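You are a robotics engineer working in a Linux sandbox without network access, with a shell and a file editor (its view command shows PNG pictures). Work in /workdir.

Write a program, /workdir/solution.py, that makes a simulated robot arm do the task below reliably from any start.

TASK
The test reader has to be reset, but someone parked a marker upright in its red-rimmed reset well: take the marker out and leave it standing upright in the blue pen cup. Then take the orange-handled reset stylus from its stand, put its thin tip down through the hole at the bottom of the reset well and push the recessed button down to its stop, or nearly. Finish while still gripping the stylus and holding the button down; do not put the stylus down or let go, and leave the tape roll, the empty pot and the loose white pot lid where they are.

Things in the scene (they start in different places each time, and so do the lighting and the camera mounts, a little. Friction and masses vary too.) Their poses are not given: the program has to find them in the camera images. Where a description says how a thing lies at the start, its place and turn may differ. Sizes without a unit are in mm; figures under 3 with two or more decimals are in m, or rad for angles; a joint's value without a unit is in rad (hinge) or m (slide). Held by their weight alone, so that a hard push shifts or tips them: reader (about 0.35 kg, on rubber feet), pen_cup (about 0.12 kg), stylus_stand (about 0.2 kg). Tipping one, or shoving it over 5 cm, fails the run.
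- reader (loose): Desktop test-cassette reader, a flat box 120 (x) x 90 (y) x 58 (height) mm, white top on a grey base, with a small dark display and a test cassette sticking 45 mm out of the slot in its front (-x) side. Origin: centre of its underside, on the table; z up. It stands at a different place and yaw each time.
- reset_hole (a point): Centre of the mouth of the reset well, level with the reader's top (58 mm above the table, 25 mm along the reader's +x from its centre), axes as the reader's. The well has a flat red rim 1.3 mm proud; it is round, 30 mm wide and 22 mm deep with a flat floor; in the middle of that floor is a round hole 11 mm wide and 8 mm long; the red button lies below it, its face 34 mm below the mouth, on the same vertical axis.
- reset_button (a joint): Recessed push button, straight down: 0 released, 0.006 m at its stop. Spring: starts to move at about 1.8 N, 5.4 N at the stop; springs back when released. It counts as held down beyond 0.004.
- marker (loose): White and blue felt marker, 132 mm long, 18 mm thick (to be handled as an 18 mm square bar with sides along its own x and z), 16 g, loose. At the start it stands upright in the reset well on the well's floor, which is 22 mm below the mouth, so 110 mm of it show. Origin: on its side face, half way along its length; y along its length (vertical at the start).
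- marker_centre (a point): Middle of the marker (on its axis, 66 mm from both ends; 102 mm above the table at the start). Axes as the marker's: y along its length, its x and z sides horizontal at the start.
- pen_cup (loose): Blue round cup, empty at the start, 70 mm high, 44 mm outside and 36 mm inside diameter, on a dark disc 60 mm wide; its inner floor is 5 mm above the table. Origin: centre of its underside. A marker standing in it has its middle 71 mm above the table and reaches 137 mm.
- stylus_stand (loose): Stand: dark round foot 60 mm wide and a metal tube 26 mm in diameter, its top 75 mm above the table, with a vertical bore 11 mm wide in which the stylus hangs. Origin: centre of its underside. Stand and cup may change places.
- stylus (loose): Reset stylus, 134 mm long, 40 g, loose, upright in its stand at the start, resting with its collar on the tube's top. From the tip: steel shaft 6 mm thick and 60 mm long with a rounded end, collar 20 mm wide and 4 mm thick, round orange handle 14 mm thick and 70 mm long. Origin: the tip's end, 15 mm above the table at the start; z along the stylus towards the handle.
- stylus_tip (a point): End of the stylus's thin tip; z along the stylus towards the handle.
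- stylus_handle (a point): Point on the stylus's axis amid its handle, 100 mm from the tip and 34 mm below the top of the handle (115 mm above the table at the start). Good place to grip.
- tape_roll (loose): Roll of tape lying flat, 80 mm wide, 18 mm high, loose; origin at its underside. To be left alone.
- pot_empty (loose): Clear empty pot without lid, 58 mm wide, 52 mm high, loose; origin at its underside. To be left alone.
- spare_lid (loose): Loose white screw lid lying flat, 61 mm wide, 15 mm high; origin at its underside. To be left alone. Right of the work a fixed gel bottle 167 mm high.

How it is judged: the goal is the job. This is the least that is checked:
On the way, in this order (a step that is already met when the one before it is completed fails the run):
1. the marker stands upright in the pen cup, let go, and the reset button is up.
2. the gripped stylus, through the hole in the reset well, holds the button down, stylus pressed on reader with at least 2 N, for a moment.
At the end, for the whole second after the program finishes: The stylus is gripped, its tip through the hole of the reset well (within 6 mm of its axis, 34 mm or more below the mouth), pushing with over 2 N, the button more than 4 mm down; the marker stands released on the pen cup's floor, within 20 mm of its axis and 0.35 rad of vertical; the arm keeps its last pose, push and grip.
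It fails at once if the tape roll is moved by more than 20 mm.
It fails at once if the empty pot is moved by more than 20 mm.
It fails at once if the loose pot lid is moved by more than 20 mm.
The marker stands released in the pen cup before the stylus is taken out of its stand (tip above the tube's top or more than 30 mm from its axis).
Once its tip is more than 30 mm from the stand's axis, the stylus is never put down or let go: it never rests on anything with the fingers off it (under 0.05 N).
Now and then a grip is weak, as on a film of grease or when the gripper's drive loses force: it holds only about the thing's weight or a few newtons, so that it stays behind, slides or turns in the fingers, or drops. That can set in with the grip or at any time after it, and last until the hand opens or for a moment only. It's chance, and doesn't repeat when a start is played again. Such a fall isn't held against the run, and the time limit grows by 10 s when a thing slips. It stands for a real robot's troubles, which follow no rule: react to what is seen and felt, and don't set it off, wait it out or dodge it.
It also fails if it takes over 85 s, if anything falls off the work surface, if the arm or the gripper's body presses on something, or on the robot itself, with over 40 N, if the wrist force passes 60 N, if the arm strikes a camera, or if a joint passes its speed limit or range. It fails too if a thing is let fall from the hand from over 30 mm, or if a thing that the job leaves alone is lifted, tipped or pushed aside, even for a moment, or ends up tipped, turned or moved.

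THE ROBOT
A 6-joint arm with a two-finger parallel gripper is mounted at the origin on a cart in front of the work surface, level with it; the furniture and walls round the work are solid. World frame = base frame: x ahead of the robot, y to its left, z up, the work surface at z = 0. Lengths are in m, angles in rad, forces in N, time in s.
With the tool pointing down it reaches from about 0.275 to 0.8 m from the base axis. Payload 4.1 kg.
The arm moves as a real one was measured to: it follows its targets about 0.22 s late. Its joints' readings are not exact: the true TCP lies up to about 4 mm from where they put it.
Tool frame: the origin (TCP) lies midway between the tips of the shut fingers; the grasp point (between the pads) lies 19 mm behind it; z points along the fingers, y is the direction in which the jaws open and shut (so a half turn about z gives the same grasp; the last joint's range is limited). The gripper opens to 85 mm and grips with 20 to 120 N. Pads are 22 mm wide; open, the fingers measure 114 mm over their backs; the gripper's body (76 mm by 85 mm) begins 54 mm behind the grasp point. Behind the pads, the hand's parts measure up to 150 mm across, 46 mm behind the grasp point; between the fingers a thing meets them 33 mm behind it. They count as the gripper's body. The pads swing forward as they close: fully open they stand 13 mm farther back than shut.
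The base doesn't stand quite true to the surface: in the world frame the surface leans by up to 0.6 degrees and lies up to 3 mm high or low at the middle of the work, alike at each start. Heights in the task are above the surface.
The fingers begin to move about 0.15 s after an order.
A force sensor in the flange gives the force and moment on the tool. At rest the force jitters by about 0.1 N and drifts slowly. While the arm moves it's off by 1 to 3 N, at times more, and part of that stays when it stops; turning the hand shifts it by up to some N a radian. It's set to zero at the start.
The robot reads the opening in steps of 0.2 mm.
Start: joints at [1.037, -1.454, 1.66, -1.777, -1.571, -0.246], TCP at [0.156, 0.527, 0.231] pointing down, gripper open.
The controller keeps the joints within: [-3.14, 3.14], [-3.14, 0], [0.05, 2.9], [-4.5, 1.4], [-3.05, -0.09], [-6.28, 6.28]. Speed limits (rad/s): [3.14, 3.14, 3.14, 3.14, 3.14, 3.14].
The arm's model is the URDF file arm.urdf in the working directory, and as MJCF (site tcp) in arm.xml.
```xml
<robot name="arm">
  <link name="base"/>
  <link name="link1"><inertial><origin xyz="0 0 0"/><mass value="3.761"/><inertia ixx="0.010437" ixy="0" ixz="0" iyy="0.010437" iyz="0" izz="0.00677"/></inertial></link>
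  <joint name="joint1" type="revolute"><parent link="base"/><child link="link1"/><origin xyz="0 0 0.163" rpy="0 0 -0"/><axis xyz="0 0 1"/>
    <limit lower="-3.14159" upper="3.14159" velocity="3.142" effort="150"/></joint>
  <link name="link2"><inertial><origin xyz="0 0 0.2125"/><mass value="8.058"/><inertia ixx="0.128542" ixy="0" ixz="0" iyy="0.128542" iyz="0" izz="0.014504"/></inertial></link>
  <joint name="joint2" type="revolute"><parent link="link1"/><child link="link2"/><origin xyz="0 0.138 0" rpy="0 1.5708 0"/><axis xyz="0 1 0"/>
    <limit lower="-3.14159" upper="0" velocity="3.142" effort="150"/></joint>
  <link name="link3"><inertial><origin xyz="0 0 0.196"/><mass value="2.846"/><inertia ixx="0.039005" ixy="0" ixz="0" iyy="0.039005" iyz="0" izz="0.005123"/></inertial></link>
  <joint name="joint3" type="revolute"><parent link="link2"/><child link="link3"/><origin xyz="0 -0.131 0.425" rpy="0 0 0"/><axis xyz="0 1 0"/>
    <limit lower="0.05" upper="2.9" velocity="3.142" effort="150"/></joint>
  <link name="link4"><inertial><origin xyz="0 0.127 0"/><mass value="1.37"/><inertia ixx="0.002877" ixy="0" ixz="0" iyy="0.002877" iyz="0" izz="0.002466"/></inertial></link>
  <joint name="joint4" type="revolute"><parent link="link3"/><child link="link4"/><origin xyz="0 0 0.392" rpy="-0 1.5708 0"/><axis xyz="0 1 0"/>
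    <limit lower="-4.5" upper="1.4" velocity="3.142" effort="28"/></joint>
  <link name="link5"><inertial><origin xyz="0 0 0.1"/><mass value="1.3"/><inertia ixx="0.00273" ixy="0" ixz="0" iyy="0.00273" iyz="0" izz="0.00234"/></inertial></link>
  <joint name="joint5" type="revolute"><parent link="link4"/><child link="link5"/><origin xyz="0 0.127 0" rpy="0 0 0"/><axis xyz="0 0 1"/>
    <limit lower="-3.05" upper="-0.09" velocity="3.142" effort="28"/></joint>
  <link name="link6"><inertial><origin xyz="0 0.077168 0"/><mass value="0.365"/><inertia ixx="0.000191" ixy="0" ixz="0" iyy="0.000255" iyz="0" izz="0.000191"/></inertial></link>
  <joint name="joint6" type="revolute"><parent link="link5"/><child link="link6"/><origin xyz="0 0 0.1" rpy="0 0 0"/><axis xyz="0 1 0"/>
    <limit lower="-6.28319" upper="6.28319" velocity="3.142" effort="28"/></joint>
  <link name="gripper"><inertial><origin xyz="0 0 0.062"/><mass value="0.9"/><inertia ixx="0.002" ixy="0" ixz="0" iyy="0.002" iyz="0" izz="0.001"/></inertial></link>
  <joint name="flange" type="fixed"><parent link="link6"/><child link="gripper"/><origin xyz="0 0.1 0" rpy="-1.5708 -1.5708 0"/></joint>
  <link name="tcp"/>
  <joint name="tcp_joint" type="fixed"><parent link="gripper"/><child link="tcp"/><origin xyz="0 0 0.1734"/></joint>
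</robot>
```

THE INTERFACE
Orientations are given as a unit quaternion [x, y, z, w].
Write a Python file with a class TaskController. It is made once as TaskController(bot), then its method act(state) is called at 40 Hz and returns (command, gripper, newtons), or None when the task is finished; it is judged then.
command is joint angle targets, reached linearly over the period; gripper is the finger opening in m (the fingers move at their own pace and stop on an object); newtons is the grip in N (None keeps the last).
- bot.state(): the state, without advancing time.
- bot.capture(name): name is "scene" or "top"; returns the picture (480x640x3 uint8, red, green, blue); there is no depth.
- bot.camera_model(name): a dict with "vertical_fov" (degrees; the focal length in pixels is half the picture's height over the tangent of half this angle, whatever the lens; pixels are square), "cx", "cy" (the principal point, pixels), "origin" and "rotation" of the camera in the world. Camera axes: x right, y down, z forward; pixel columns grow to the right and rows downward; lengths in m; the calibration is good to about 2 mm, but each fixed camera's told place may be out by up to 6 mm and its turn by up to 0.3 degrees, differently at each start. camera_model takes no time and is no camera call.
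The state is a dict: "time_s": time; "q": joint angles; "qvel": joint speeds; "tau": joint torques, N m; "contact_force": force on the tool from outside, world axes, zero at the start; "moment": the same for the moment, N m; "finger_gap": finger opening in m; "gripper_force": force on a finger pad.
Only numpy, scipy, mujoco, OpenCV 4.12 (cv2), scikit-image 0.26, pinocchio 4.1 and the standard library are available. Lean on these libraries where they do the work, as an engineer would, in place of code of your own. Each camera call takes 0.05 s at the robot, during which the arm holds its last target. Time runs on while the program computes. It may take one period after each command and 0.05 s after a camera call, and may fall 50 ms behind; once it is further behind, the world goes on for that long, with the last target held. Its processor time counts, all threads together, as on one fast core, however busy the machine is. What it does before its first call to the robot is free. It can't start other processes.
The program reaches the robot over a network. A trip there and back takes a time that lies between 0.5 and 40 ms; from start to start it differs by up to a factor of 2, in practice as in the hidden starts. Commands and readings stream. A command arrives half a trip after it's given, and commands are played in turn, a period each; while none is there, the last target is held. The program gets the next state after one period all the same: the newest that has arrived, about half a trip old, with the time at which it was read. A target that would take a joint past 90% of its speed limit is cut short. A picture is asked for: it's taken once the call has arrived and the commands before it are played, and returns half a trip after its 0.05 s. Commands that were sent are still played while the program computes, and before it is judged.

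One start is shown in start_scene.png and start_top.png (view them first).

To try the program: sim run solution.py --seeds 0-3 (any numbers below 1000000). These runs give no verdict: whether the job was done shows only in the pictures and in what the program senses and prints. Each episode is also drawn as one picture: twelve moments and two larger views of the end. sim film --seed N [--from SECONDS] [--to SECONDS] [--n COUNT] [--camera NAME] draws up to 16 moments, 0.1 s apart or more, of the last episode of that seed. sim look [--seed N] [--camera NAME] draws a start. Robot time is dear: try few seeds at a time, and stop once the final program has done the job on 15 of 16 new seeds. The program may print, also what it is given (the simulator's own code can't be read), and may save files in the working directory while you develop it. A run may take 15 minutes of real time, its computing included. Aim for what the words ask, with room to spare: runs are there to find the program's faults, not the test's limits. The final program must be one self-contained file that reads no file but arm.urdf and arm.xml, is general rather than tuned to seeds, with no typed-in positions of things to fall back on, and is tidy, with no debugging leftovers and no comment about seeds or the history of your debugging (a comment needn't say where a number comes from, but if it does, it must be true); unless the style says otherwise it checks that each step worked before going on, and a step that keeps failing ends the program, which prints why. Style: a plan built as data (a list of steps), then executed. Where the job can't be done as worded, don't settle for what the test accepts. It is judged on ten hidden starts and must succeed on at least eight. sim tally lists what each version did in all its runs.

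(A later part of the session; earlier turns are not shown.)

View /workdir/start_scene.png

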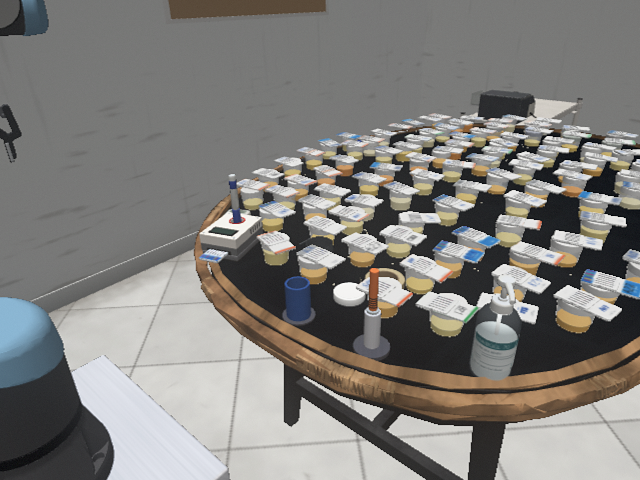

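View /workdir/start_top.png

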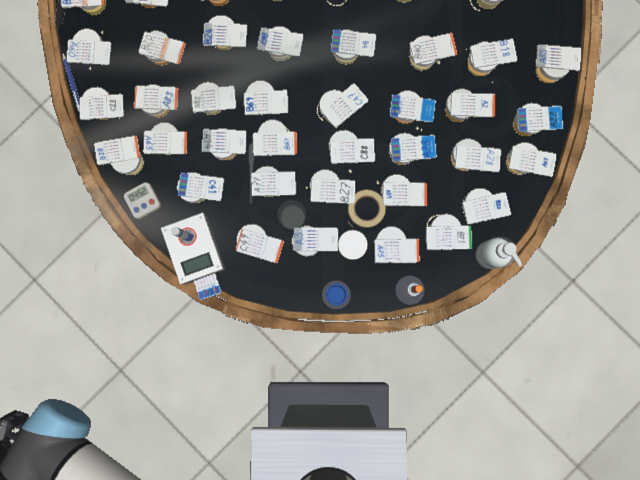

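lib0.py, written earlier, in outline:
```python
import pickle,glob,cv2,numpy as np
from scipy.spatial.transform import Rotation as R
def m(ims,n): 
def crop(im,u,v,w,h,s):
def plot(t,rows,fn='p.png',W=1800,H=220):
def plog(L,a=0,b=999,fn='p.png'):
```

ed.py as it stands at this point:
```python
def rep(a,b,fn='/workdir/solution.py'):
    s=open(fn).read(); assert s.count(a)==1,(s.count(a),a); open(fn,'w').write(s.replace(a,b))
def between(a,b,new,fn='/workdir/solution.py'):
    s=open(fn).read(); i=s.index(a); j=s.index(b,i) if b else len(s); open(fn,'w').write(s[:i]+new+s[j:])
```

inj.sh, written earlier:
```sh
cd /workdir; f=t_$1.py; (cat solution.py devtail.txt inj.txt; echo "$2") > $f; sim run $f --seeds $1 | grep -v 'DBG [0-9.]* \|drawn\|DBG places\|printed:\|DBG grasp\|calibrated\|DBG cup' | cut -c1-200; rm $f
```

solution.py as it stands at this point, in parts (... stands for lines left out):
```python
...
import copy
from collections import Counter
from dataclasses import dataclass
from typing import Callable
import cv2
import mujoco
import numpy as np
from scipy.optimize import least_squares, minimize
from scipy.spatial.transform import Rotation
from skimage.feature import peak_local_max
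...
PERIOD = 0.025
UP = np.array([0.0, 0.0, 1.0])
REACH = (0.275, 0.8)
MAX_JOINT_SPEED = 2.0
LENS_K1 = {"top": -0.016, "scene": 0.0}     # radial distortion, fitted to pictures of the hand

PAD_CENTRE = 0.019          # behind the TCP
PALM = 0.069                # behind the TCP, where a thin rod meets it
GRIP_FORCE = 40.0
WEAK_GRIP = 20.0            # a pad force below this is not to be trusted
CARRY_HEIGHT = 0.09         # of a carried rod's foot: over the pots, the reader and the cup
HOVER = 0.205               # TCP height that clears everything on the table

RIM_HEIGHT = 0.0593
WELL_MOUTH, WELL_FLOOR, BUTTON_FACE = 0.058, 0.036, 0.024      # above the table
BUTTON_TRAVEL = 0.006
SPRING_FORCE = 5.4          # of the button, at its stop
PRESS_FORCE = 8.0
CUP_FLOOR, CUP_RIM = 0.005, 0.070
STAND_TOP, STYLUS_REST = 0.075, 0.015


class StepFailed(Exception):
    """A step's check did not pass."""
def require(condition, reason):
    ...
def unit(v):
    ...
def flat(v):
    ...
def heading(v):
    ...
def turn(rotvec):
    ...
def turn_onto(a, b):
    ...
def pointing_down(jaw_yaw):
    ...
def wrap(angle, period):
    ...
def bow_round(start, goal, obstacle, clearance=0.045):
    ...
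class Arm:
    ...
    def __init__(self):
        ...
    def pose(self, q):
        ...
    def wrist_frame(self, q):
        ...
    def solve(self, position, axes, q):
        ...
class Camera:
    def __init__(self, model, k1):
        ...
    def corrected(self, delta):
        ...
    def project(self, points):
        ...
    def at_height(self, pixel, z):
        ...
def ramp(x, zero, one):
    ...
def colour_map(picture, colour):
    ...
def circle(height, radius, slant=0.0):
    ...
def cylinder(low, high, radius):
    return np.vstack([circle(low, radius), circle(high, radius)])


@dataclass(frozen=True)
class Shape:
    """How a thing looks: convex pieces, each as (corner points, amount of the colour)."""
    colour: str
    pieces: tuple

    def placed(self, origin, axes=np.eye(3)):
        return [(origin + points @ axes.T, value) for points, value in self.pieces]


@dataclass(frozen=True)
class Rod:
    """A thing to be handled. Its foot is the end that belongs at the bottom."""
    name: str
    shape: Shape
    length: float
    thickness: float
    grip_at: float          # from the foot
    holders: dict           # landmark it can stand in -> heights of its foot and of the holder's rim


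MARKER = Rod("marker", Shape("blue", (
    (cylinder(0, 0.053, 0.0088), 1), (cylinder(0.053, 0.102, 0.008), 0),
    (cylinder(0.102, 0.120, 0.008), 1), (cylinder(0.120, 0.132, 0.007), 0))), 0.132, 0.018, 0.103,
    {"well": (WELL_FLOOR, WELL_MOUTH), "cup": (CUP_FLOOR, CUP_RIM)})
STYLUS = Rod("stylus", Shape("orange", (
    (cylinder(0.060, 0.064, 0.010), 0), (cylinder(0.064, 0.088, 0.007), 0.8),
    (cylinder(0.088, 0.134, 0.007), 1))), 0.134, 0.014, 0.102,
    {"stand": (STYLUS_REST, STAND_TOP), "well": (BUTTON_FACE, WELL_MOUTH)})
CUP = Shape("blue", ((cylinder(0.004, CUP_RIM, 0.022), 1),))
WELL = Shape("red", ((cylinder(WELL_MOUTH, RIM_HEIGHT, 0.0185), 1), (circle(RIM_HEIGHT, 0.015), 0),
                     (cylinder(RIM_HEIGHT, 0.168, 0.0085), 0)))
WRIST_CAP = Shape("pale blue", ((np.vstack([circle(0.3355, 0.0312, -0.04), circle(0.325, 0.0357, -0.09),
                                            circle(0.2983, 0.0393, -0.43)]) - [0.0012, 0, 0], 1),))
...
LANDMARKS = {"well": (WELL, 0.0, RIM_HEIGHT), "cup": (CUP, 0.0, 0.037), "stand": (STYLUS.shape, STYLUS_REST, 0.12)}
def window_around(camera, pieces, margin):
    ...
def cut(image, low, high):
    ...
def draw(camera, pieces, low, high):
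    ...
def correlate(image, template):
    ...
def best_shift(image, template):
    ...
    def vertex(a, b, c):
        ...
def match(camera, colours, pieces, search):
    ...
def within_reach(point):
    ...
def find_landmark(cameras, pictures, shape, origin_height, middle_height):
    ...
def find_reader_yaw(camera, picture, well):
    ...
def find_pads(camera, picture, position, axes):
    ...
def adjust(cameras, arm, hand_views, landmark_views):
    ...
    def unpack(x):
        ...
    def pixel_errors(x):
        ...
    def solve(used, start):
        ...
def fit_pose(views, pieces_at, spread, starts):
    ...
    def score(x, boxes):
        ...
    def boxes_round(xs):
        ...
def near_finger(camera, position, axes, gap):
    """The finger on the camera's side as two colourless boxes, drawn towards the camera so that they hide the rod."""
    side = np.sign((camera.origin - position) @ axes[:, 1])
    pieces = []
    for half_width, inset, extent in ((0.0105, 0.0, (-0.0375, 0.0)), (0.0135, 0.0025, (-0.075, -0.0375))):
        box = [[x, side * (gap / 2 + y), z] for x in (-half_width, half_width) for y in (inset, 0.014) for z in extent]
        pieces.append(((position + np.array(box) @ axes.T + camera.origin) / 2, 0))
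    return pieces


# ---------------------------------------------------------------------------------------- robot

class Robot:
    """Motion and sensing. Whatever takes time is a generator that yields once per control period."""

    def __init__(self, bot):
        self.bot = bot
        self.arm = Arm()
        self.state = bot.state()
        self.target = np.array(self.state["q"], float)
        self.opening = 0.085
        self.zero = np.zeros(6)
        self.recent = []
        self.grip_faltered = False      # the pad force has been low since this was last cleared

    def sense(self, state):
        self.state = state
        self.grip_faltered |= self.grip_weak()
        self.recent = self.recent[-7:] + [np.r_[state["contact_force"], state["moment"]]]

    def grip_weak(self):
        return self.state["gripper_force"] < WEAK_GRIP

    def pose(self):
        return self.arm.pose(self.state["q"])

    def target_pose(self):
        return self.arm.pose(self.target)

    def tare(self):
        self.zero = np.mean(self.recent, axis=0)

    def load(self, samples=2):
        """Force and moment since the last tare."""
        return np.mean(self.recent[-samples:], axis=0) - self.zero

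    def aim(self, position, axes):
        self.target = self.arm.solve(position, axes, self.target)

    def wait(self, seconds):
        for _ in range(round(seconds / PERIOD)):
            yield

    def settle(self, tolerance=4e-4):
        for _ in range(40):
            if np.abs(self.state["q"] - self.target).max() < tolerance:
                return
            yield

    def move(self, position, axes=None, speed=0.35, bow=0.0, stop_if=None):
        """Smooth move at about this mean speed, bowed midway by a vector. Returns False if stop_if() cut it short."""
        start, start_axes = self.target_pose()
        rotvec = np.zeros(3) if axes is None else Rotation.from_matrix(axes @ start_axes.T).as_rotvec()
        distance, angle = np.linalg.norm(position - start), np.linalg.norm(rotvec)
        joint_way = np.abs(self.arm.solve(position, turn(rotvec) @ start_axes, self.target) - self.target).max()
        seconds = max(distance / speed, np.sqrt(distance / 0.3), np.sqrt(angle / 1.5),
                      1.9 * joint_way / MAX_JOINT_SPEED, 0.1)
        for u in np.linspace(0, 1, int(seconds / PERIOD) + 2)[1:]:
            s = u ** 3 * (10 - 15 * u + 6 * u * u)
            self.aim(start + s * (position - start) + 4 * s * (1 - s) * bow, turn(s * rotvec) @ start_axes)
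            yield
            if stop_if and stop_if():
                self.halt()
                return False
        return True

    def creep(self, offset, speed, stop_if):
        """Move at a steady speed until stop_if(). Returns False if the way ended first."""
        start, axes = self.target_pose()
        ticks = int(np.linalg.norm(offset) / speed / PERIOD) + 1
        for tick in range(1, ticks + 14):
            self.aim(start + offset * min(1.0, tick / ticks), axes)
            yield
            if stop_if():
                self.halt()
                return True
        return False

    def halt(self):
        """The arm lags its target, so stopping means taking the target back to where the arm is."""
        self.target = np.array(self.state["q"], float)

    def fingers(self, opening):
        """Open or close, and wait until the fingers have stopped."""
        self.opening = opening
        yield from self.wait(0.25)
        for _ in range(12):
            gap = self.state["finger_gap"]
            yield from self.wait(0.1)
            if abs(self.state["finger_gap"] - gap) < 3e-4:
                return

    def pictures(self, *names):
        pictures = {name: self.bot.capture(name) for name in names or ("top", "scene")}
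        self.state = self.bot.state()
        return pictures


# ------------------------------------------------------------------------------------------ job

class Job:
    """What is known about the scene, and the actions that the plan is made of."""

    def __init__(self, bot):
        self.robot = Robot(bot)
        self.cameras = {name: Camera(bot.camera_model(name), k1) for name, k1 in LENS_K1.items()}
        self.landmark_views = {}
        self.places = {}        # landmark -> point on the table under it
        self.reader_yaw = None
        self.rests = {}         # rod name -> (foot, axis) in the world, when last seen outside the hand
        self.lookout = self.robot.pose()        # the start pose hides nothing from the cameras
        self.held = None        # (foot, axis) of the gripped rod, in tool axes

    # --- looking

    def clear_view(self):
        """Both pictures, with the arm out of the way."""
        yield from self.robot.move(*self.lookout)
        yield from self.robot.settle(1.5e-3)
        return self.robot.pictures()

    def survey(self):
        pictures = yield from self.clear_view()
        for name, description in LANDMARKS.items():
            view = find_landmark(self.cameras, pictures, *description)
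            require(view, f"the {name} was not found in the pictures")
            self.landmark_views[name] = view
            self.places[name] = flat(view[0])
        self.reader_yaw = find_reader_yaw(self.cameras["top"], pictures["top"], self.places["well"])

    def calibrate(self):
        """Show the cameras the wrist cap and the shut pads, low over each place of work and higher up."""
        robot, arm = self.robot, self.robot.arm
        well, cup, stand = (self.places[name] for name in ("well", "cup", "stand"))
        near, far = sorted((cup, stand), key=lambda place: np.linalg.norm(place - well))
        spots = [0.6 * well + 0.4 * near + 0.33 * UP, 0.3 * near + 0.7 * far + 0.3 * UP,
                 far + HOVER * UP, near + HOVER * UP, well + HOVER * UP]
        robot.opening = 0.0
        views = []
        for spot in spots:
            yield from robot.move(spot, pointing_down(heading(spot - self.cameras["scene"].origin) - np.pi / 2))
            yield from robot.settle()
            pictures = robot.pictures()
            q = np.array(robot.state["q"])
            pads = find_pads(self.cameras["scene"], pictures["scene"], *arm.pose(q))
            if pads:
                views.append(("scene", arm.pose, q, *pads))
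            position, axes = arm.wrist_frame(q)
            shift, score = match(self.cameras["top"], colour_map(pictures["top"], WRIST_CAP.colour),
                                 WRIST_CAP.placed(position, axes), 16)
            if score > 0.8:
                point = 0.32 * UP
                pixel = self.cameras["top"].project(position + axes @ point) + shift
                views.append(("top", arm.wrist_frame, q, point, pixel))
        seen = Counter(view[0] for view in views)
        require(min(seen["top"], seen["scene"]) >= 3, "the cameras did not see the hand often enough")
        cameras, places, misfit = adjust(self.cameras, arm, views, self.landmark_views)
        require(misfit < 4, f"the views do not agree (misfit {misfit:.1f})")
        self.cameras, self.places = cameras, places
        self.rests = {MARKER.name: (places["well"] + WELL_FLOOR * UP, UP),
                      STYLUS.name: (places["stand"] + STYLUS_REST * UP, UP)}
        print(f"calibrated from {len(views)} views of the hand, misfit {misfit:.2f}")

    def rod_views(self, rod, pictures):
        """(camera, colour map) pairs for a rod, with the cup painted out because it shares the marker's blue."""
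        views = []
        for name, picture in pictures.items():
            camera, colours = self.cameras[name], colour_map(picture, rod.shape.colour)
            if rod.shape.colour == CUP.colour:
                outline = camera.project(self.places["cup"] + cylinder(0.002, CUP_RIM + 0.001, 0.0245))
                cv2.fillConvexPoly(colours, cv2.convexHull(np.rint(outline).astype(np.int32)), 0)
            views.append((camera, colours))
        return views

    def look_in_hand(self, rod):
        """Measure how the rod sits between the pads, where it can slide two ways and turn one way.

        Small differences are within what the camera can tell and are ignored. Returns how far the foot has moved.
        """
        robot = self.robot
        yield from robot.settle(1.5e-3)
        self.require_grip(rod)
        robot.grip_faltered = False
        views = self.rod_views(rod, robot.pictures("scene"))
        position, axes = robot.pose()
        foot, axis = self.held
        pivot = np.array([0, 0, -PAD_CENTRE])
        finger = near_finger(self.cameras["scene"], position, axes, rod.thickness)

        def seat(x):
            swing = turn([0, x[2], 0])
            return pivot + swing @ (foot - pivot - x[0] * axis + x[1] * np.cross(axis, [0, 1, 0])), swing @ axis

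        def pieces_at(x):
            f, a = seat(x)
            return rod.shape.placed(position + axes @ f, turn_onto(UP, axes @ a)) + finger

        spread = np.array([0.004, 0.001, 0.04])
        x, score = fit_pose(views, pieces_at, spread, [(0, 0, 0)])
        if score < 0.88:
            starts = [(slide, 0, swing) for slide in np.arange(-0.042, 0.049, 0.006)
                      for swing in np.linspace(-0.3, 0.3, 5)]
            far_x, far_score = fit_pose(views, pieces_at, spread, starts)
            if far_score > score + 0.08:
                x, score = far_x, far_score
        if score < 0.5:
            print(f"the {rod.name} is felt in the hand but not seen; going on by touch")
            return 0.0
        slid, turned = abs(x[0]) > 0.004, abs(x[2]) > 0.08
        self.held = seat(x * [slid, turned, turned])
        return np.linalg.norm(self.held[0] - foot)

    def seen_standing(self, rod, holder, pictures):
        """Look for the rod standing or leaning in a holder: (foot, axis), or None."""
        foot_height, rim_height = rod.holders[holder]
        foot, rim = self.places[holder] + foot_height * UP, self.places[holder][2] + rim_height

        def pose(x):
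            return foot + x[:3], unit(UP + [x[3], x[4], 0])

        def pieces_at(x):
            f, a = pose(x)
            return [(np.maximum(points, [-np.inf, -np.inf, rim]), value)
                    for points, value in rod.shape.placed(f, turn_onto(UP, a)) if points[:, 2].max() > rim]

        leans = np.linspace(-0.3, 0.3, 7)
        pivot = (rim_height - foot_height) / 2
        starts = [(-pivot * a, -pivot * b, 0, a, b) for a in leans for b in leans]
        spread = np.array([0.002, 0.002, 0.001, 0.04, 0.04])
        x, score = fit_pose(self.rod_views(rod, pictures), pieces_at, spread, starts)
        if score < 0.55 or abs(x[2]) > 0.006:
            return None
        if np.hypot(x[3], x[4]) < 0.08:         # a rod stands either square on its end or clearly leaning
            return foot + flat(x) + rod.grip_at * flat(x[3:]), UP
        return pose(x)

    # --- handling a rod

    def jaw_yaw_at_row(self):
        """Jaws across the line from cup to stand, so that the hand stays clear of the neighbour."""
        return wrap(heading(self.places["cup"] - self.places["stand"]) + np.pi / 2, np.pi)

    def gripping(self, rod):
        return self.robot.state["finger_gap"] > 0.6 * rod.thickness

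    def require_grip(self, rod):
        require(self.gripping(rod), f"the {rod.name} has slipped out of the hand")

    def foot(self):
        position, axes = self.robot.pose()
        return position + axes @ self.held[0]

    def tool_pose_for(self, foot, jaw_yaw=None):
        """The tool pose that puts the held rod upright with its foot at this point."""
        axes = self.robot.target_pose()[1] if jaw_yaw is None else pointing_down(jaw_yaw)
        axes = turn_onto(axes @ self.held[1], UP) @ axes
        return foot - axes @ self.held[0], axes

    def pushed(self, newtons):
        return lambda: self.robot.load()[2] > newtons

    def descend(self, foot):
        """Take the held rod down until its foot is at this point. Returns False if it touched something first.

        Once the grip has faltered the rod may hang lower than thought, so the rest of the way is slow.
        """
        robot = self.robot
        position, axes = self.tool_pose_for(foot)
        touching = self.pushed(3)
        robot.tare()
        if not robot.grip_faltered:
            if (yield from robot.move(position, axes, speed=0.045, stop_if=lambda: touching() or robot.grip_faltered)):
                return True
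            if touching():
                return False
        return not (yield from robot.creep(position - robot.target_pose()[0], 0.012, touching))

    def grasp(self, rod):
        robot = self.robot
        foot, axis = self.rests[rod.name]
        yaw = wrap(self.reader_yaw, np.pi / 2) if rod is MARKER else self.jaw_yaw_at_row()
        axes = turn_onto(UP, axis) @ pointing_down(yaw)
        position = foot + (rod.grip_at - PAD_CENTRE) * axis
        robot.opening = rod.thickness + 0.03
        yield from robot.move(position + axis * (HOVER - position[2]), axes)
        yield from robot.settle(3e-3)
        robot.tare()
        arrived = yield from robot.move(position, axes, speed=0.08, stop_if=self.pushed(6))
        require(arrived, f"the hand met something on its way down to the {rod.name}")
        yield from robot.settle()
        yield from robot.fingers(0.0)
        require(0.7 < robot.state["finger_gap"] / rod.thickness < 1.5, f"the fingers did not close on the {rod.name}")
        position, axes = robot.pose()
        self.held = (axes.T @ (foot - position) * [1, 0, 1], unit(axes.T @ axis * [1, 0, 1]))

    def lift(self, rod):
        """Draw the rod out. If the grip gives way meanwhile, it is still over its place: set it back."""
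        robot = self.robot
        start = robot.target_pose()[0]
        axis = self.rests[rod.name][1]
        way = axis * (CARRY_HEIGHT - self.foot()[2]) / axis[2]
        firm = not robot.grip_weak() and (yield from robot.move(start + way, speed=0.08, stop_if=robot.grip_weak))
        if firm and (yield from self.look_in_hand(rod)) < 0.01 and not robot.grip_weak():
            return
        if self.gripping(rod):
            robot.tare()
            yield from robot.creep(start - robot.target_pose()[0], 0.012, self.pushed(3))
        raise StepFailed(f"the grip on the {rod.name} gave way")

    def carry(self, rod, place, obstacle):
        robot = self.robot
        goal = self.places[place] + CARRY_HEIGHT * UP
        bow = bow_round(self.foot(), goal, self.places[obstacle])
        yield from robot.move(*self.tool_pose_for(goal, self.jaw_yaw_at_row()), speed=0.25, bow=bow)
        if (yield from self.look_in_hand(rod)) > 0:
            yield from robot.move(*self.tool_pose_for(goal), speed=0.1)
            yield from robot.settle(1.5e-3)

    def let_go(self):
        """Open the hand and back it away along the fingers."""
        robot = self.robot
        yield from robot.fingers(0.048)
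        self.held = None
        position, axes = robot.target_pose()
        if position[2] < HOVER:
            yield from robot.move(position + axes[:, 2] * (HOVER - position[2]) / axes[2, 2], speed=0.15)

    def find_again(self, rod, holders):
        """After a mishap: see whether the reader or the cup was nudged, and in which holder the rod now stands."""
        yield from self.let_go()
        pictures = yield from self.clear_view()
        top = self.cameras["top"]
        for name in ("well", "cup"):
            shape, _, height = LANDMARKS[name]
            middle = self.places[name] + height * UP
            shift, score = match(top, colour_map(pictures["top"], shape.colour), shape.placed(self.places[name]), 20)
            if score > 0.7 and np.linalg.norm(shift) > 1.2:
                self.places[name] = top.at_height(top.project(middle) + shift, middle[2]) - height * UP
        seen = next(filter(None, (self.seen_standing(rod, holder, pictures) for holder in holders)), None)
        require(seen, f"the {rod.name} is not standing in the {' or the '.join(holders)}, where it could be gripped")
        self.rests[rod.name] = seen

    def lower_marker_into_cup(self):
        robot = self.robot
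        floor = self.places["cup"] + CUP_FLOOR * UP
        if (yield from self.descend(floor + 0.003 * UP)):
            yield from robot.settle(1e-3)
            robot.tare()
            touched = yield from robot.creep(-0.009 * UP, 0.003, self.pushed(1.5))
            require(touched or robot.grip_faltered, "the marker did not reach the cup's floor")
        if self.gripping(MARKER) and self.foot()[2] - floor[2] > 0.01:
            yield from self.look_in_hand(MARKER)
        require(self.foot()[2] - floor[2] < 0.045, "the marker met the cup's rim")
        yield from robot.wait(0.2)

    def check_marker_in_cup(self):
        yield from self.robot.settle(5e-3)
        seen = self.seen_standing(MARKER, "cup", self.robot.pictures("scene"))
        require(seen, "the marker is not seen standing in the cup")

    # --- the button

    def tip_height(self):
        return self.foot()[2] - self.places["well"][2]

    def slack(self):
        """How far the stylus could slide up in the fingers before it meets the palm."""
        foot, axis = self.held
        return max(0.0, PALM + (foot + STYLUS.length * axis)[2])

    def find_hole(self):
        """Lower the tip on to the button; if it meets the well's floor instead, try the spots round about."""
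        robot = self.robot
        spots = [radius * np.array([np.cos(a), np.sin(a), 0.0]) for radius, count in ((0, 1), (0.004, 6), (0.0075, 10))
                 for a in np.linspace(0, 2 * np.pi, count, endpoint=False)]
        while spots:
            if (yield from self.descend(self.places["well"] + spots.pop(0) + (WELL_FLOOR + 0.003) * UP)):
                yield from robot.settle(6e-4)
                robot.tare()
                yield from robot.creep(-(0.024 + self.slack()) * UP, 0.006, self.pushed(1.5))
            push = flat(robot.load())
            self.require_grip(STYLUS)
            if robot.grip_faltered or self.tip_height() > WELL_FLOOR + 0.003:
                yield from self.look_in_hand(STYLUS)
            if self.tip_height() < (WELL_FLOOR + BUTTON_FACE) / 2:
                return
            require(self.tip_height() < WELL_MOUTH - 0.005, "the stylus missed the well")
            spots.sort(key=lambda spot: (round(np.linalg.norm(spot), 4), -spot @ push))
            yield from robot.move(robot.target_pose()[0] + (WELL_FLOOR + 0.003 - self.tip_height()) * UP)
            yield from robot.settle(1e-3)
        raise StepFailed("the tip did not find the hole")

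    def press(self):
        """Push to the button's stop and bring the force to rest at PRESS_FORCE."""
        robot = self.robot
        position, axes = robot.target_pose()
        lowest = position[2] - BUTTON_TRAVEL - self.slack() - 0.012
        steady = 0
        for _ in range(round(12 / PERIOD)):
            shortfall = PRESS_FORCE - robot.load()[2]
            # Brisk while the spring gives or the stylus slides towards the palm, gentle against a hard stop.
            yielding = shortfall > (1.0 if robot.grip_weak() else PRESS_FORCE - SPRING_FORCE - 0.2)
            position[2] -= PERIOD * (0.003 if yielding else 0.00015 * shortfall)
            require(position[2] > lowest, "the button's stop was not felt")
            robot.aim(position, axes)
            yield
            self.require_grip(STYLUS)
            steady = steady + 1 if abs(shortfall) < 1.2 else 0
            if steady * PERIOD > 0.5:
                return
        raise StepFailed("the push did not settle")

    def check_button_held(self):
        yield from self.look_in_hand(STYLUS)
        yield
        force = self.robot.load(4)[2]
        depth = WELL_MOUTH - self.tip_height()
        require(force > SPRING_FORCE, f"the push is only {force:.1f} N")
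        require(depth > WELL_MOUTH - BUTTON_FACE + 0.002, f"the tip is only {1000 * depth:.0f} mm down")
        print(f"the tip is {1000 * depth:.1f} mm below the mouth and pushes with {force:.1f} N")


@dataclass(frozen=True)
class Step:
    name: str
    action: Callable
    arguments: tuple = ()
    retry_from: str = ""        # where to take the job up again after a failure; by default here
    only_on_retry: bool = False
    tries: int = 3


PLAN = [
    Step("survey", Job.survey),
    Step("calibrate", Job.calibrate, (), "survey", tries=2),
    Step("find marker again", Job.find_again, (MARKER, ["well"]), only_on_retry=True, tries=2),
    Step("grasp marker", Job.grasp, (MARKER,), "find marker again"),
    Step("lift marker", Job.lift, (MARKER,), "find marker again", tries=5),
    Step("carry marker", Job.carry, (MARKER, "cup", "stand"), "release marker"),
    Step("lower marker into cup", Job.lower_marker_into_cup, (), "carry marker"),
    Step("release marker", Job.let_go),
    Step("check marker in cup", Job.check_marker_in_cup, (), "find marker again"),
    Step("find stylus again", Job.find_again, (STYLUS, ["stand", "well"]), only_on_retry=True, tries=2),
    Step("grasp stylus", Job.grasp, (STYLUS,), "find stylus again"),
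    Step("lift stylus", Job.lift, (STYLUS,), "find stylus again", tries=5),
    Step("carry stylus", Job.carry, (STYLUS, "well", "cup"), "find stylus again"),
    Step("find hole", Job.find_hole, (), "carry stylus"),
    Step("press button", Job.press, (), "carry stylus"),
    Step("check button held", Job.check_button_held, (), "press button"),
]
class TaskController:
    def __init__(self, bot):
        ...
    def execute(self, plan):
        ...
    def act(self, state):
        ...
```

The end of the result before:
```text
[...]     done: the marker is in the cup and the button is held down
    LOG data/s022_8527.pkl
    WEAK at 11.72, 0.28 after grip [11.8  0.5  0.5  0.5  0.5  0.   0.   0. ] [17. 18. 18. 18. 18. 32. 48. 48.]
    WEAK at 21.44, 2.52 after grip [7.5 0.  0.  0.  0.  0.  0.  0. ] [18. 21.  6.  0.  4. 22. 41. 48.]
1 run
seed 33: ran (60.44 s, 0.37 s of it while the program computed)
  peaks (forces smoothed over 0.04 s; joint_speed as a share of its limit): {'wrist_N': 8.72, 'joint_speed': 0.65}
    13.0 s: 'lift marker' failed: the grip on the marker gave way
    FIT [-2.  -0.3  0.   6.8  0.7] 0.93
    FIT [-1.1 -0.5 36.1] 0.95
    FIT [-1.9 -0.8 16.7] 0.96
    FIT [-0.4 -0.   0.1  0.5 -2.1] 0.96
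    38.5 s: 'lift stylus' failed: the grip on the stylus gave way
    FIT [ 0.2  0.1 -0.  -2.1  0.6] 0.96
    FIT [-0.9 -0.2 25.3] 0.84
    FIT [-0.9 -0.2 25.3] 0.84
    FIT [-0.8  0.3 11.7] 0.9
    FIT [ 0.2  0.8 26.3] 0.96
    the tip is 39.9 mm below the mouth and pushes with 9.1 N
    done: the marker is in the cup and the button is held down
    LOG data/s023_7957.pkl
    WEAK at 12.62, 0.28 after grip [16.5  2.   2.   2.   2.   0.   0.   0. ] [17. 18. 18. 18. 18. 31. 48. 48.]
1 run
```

```bash
cd /workdir; sim film --seed 32 --from 31 --to 44.4 --n 16; python3 - <<'E'
from lib0 import *
plog(pickle.load(open('data/s022_8527.pkl','rb'))['log'],25)
E
```

View /workdir/p.png

```text
picture: /workdir/pics/part_1_32.png
```

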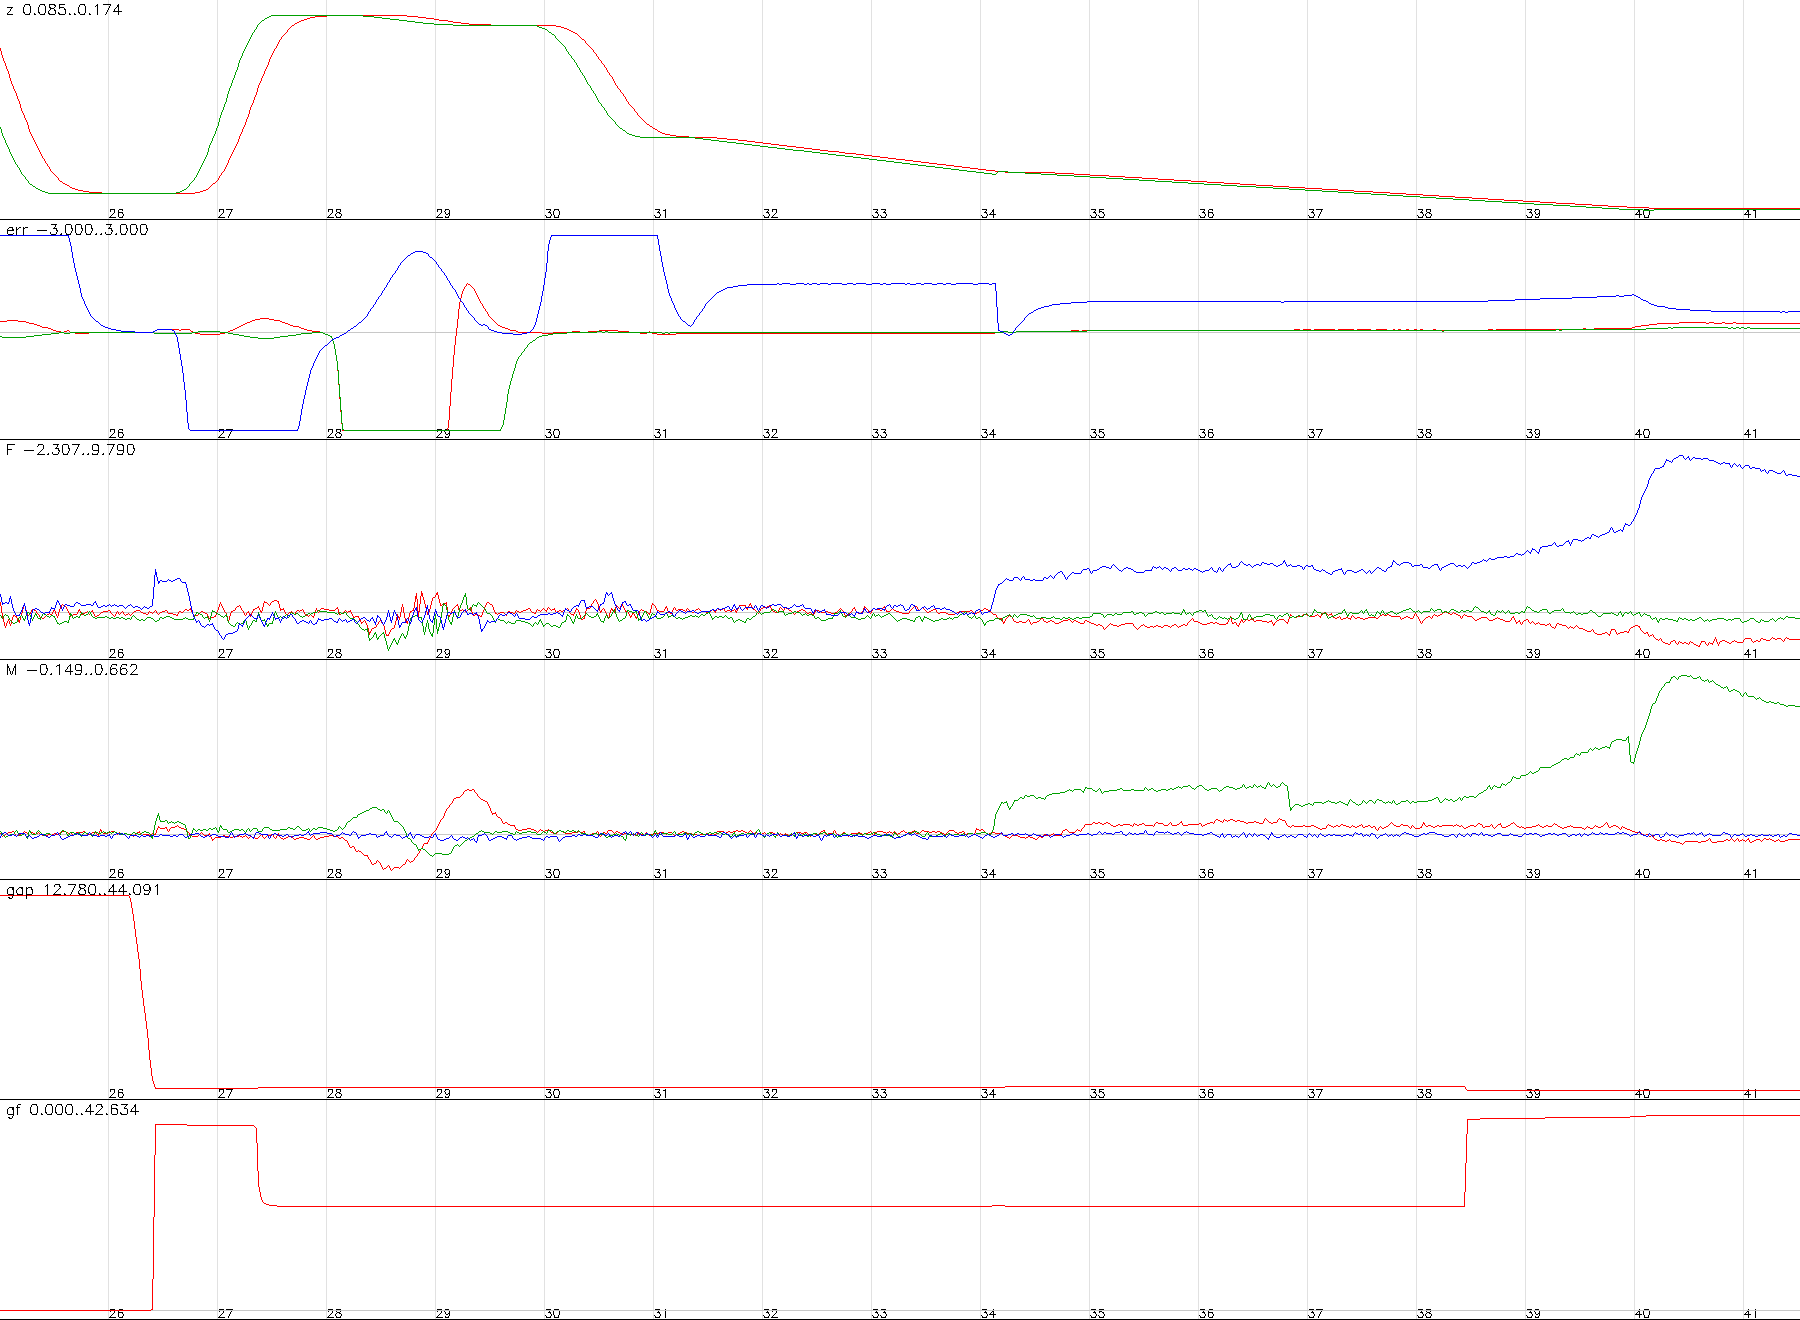

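View /workdir/pics/part_1_32.png

```bash
cd /workdir; sim film --seed 32 --from 38.3 --to 38.4 --n 1;  sim film --seed 32 --from 38.3 --to 38.4 --n 1 --camera top; sim film --seed 32 --from 44.0 --to 44.38 --n 2; ls -t pics | head -4
```

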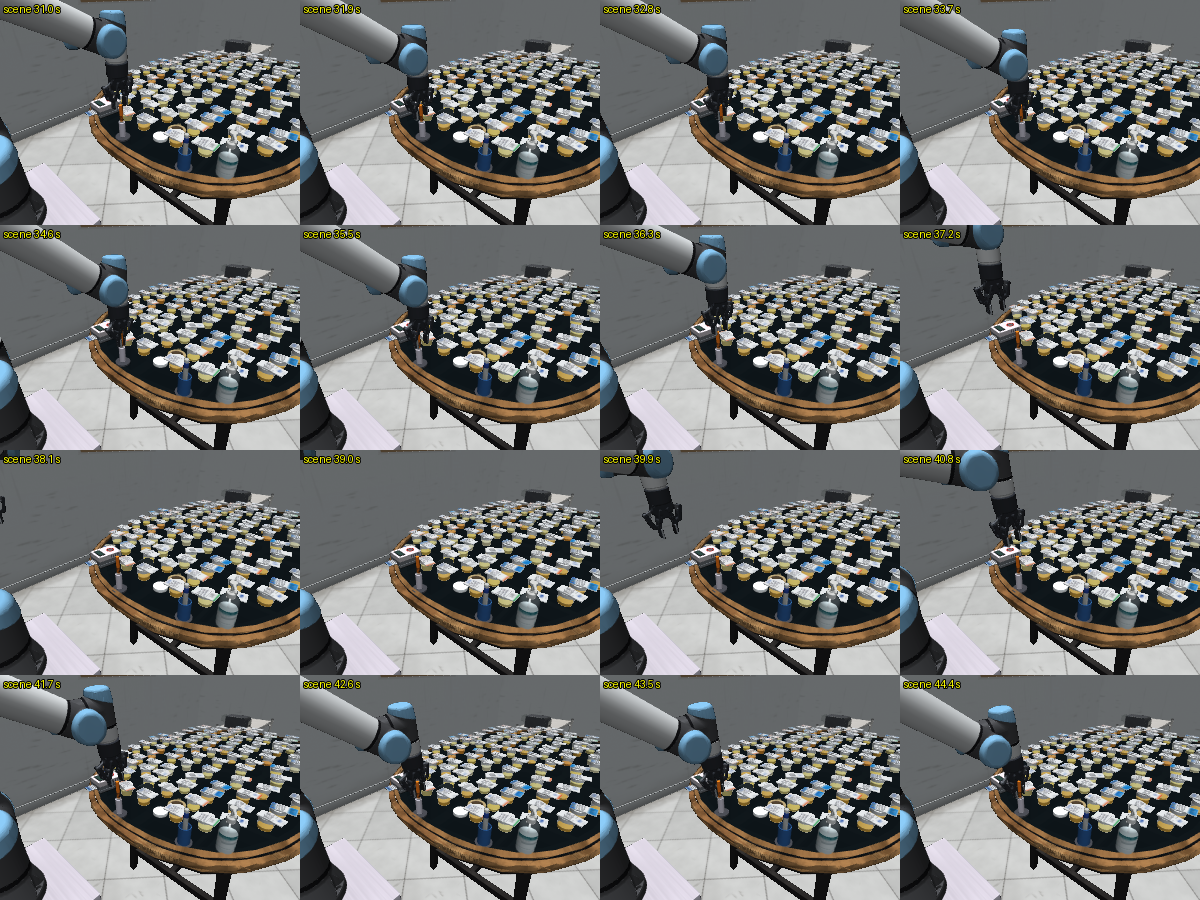

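```text
picture: /workdir/pics/part_2_32.png
picture: /workdir/pics/part_3_32.png
picture: /workdir/pics/part_4_32.png
part_4_32.png
part_3_32.png
part_2_32.png
part_1_32.png
```

```bash
cd /workdir; sim film --seed 32 --from 33.9 --to 36.1 --n 12; sim film --seed 32 --from 42.2 --to 44.38 --n 12; python3 - <<'E'
import cv2,numpy as np
o=[]
for f in ('5','6'):
    im=cv2.imread('pics/part_%s_32.png'%f); h,w=225,300
    o.append(np.hstack([cv2.resize(im[i*h+60:i*h+150,j*w+100:j*w+140],None,fx=4,fy=4,interpolation=cv2.INTER_CUBIC) for i in range(3) for j in range(4)]))
cv2.imwrite('z.png',np.vstack(o))
E
```

View /workdir/z.png

```text
picture: /workdir/pics/part_5_32.png
picture: /workdir/pics/part_6_32.png
```

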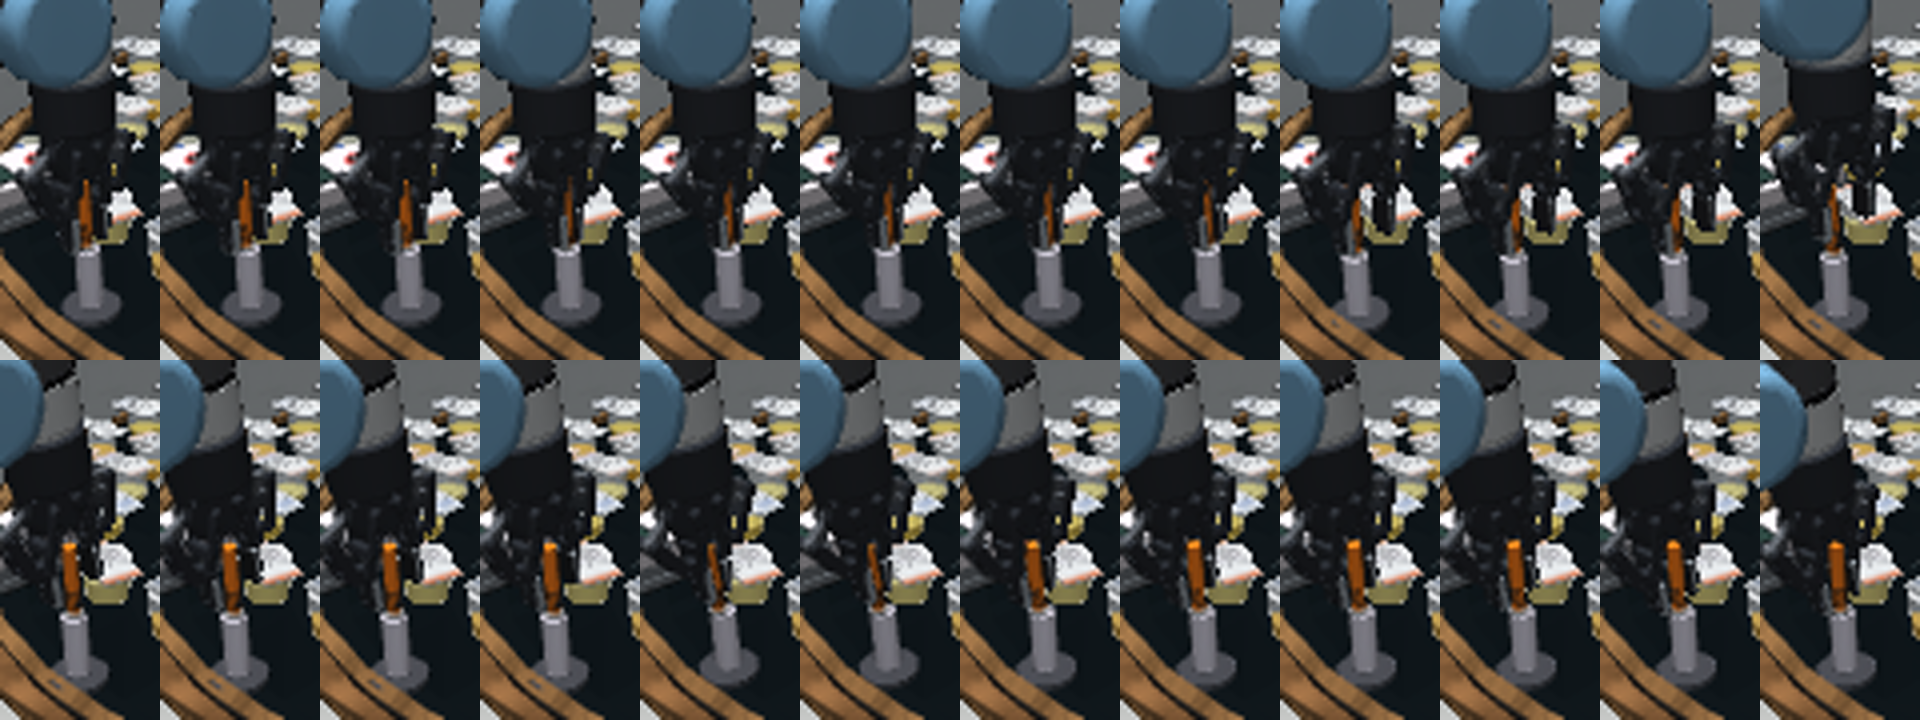

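```bash
cd /workdir; python3 - <<'E'
from ed import *
rep("WEAK_GRIP = 20.0            # a pad force below this is not to be trusted","WEAK_GRIP = 0.85 * GRIP_FORCE       # a pad force below this is not to be trusted")
rep("PRESS_FORCE = 8.0","PRESS_FORCE = 9.0")
rep('''            yielding = shortfall > (1.0 if robot.grip_weak() else PRESS_FORCE - SPRING_FORCE - 0.2)
            position[2] -= PERIOD * (0.003 if yielding else 0.00015 * shortfall)''','''            position[2] -= PERIOD * (0.003 if shortfall > 1.5 else 0.00015 * shortfall)''')
rep("steady + 1 if abs(shortfall) < 1.2 else 0","steady + 1 if abs(shortfall) < 1.5 else 0")
rep("range(round(12 / PERIOD))","range(round(15 / PERIOD))")
rep("-> heights of its foot and of the holder's rim","-> (height of its foot, height of the rim, most it can lean)")
rep('{"well": (WELL_FLOOR, WELL_MOUTH), "cup": (CUP_FLOOR, CUP_RIM)}','{"well": (WELL_FLOOR, WELL_MOUTH, 0.3), "cup": (CUP_FLOOR, CUP_RIM, 0.3)}')
rep('{"stand": (STYLUS_REST, STAND_TOP), "well": (BUTTON_FACE, WELL_MOUTH)}','{"stand": (STYLUS_REST, STAND_TOP, 0.03), "well": (BUTTON_FACE, WELL_MOUTH, 0.35)}')
rep("foot_height, rim_height = rod.holders[holder]","foot_height, rim_height, lean = rod.holders[holder]")
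rep("leans = np.linspace(-0.3, 0.3, 7)","leans = np.linspace(-lean, lean, 7)")
rep("0.002, 0.002, 0.001, 0.04, 0.04]","0.002, 0.002, 0.001, lean / 7, lean / 7]")
rep('''        for name in ("well", "cup"):
            shape, _, height = LANDMARKS[name]
            middle = self.places[name] + height * UP
            shift, score = match(top, colour_map(pictures["top"], shape.colour), shape.placed(self.places[name]), 20)
''','''        for name, (shape, origin_height, height) in LANDMARKS.items():
            middle = self.places[name] + height * UP
            pieces = shape.placed(self.places[name] + origin_height * UP)
            shift, score = match(top, colour_map(pictures["top"], shape.colour), pieces, 20)
''')
rep("see whether the reader or the cup was nudged, and","see whether a holder was nudged, and")
rep("gf[i]>20>=gf[i-1]","gf[i]>34>=gf[i-1]",'devtail.txt'); rep("gf[i]<20<=gf[i-1]","gf[i]<34<=gf[i-1]",'devtail.txt')
E
cat >> inj.txt <<'E'
def _shove():
    done=[]
    def f(s):
        if not done:
            done.append(1); r=s.robot
            yield from r.move(r.target_pose()[0]+[0,0,.001]); yield from r.fingers(.03)
            s.places['stand']=s.places['stand']+[.012,-.008,0]
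            raise StepFailed('injected')
    PLAN.insert([s.name for s in PLAN].index('lift stylus'),Step('inj',f,(),'find stylus again'))
E
(sh inj.sh 32 "_shove()" > o1 & sh inj.sh 34 "_off(.006,-.001)" > o2 & sh inj.sh 35 "_drop('stylus',1.2)" > o3; wait); cat o1 o2 o3; python3 -m pyflakes solution.py; awk 'length>120' solution.py
```

```text
seed 32: ran (46.6 s, 0.22 s of it while the program computed)
  peaks (forces smoothed over 0.04 s; joint_speed as a share of its limit): {'wrist_N': 11.45, 'joint_speed': 0.62}
    FIT [ 0.3 -0.3  5.5] 0.97
    FIT [-2.5 -0.9 -3.3] 0.94
    FIT [  0.1  -0.2   0.1  -6.1 -13.9] 0.98
    26.2 s: 'inj' failed: injected
    FIT [ 0.   0.1  0.1  0.6 -1.7] 0.98
    FIT [-0.2 -0.5 19. ] 0.95
    FIT [-0.7 -0.7  8.6] 0.95
    FIT [ 0.3 -0.6 15.1] 0.94
    the tip is 40.4 mm below the mouth and pushes with 9.6 N
    done: the marker is in the cup and the button is held down
    LOG data/s025_8825.pkl
1 run
seed 34: ran (39.73 s, 0.66 s of it while the program computed)
  peaks (forces smoothed over 0.04 s; joint_speed as a share of its limit): {'wrist_N': 10.95, 'joint_speed': 0.49}
    FIT [-0.5 -0.5  5.1] 0.93
    FIT [-1.2 -0.7  9.2] 0.95
    FIT [ 0.2 -0.3 -0.2 -5.3 -5.4] 0.96
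    FIT [-0.5  0.2 17.1] 0.74
    FIT [-0.5  0.2 17.1] 0.74
    FIT [ 0.6 -0.1 14.7] 0.95
    FIT [ 0.4  0.5 13.5] 0.91
    the tip is 39.5 mm below the mouth and pushes with 9.7 N
    done: the marker is in the cup and the button is held down
    LOG data/s024_1808.pkl
1 run
seed 35: ran (48.13 s, 0.42 s of it while the program computed)
  peaks (forces smoothed over 0.04 s; joint_speed as a share of its limit): {'wrist_N': 15.4, 'joint_speed': 0.55}
    FIT [-1.4 -1.3 -7.5] 0.96
    FIT [-2.  -1.1 19.4] 0.97
    FIT [ 0.2  0.   0.  -2.5 -4.7] 0.97
    FIT [-0.8  0.2  6.5] 0.83
    FIT [-0.8  0.2  6.5] 0.83
    FIT [ 15.5   5.6 -40.8] 0.85
    FIT [ 34.    2.9 -28. ] 0.78
    FIT [ 12.7   3.7 -67.6] 0.83
    FIT [ 14.    3.7 -65.2] 0.79
    FIT [  -3.8   -1.3 -270.5] 0.58
    FIT [  -9.1    1.5 -430.6] 0.63
    the tip is 70.2 mm below the mouth and pushes with 8.5 N
    done: the marker is in the cup and the button is held down
    LOG data/s026_0734.pkl
    WEAK at 27.63, 3.03 after grip [18.3  0.  39.  39.  39.  39.  39.  39. ] [13. 17. 11. 11. 11. 11. 11. 11.]
    WEAK ends 27.83
1 run
```

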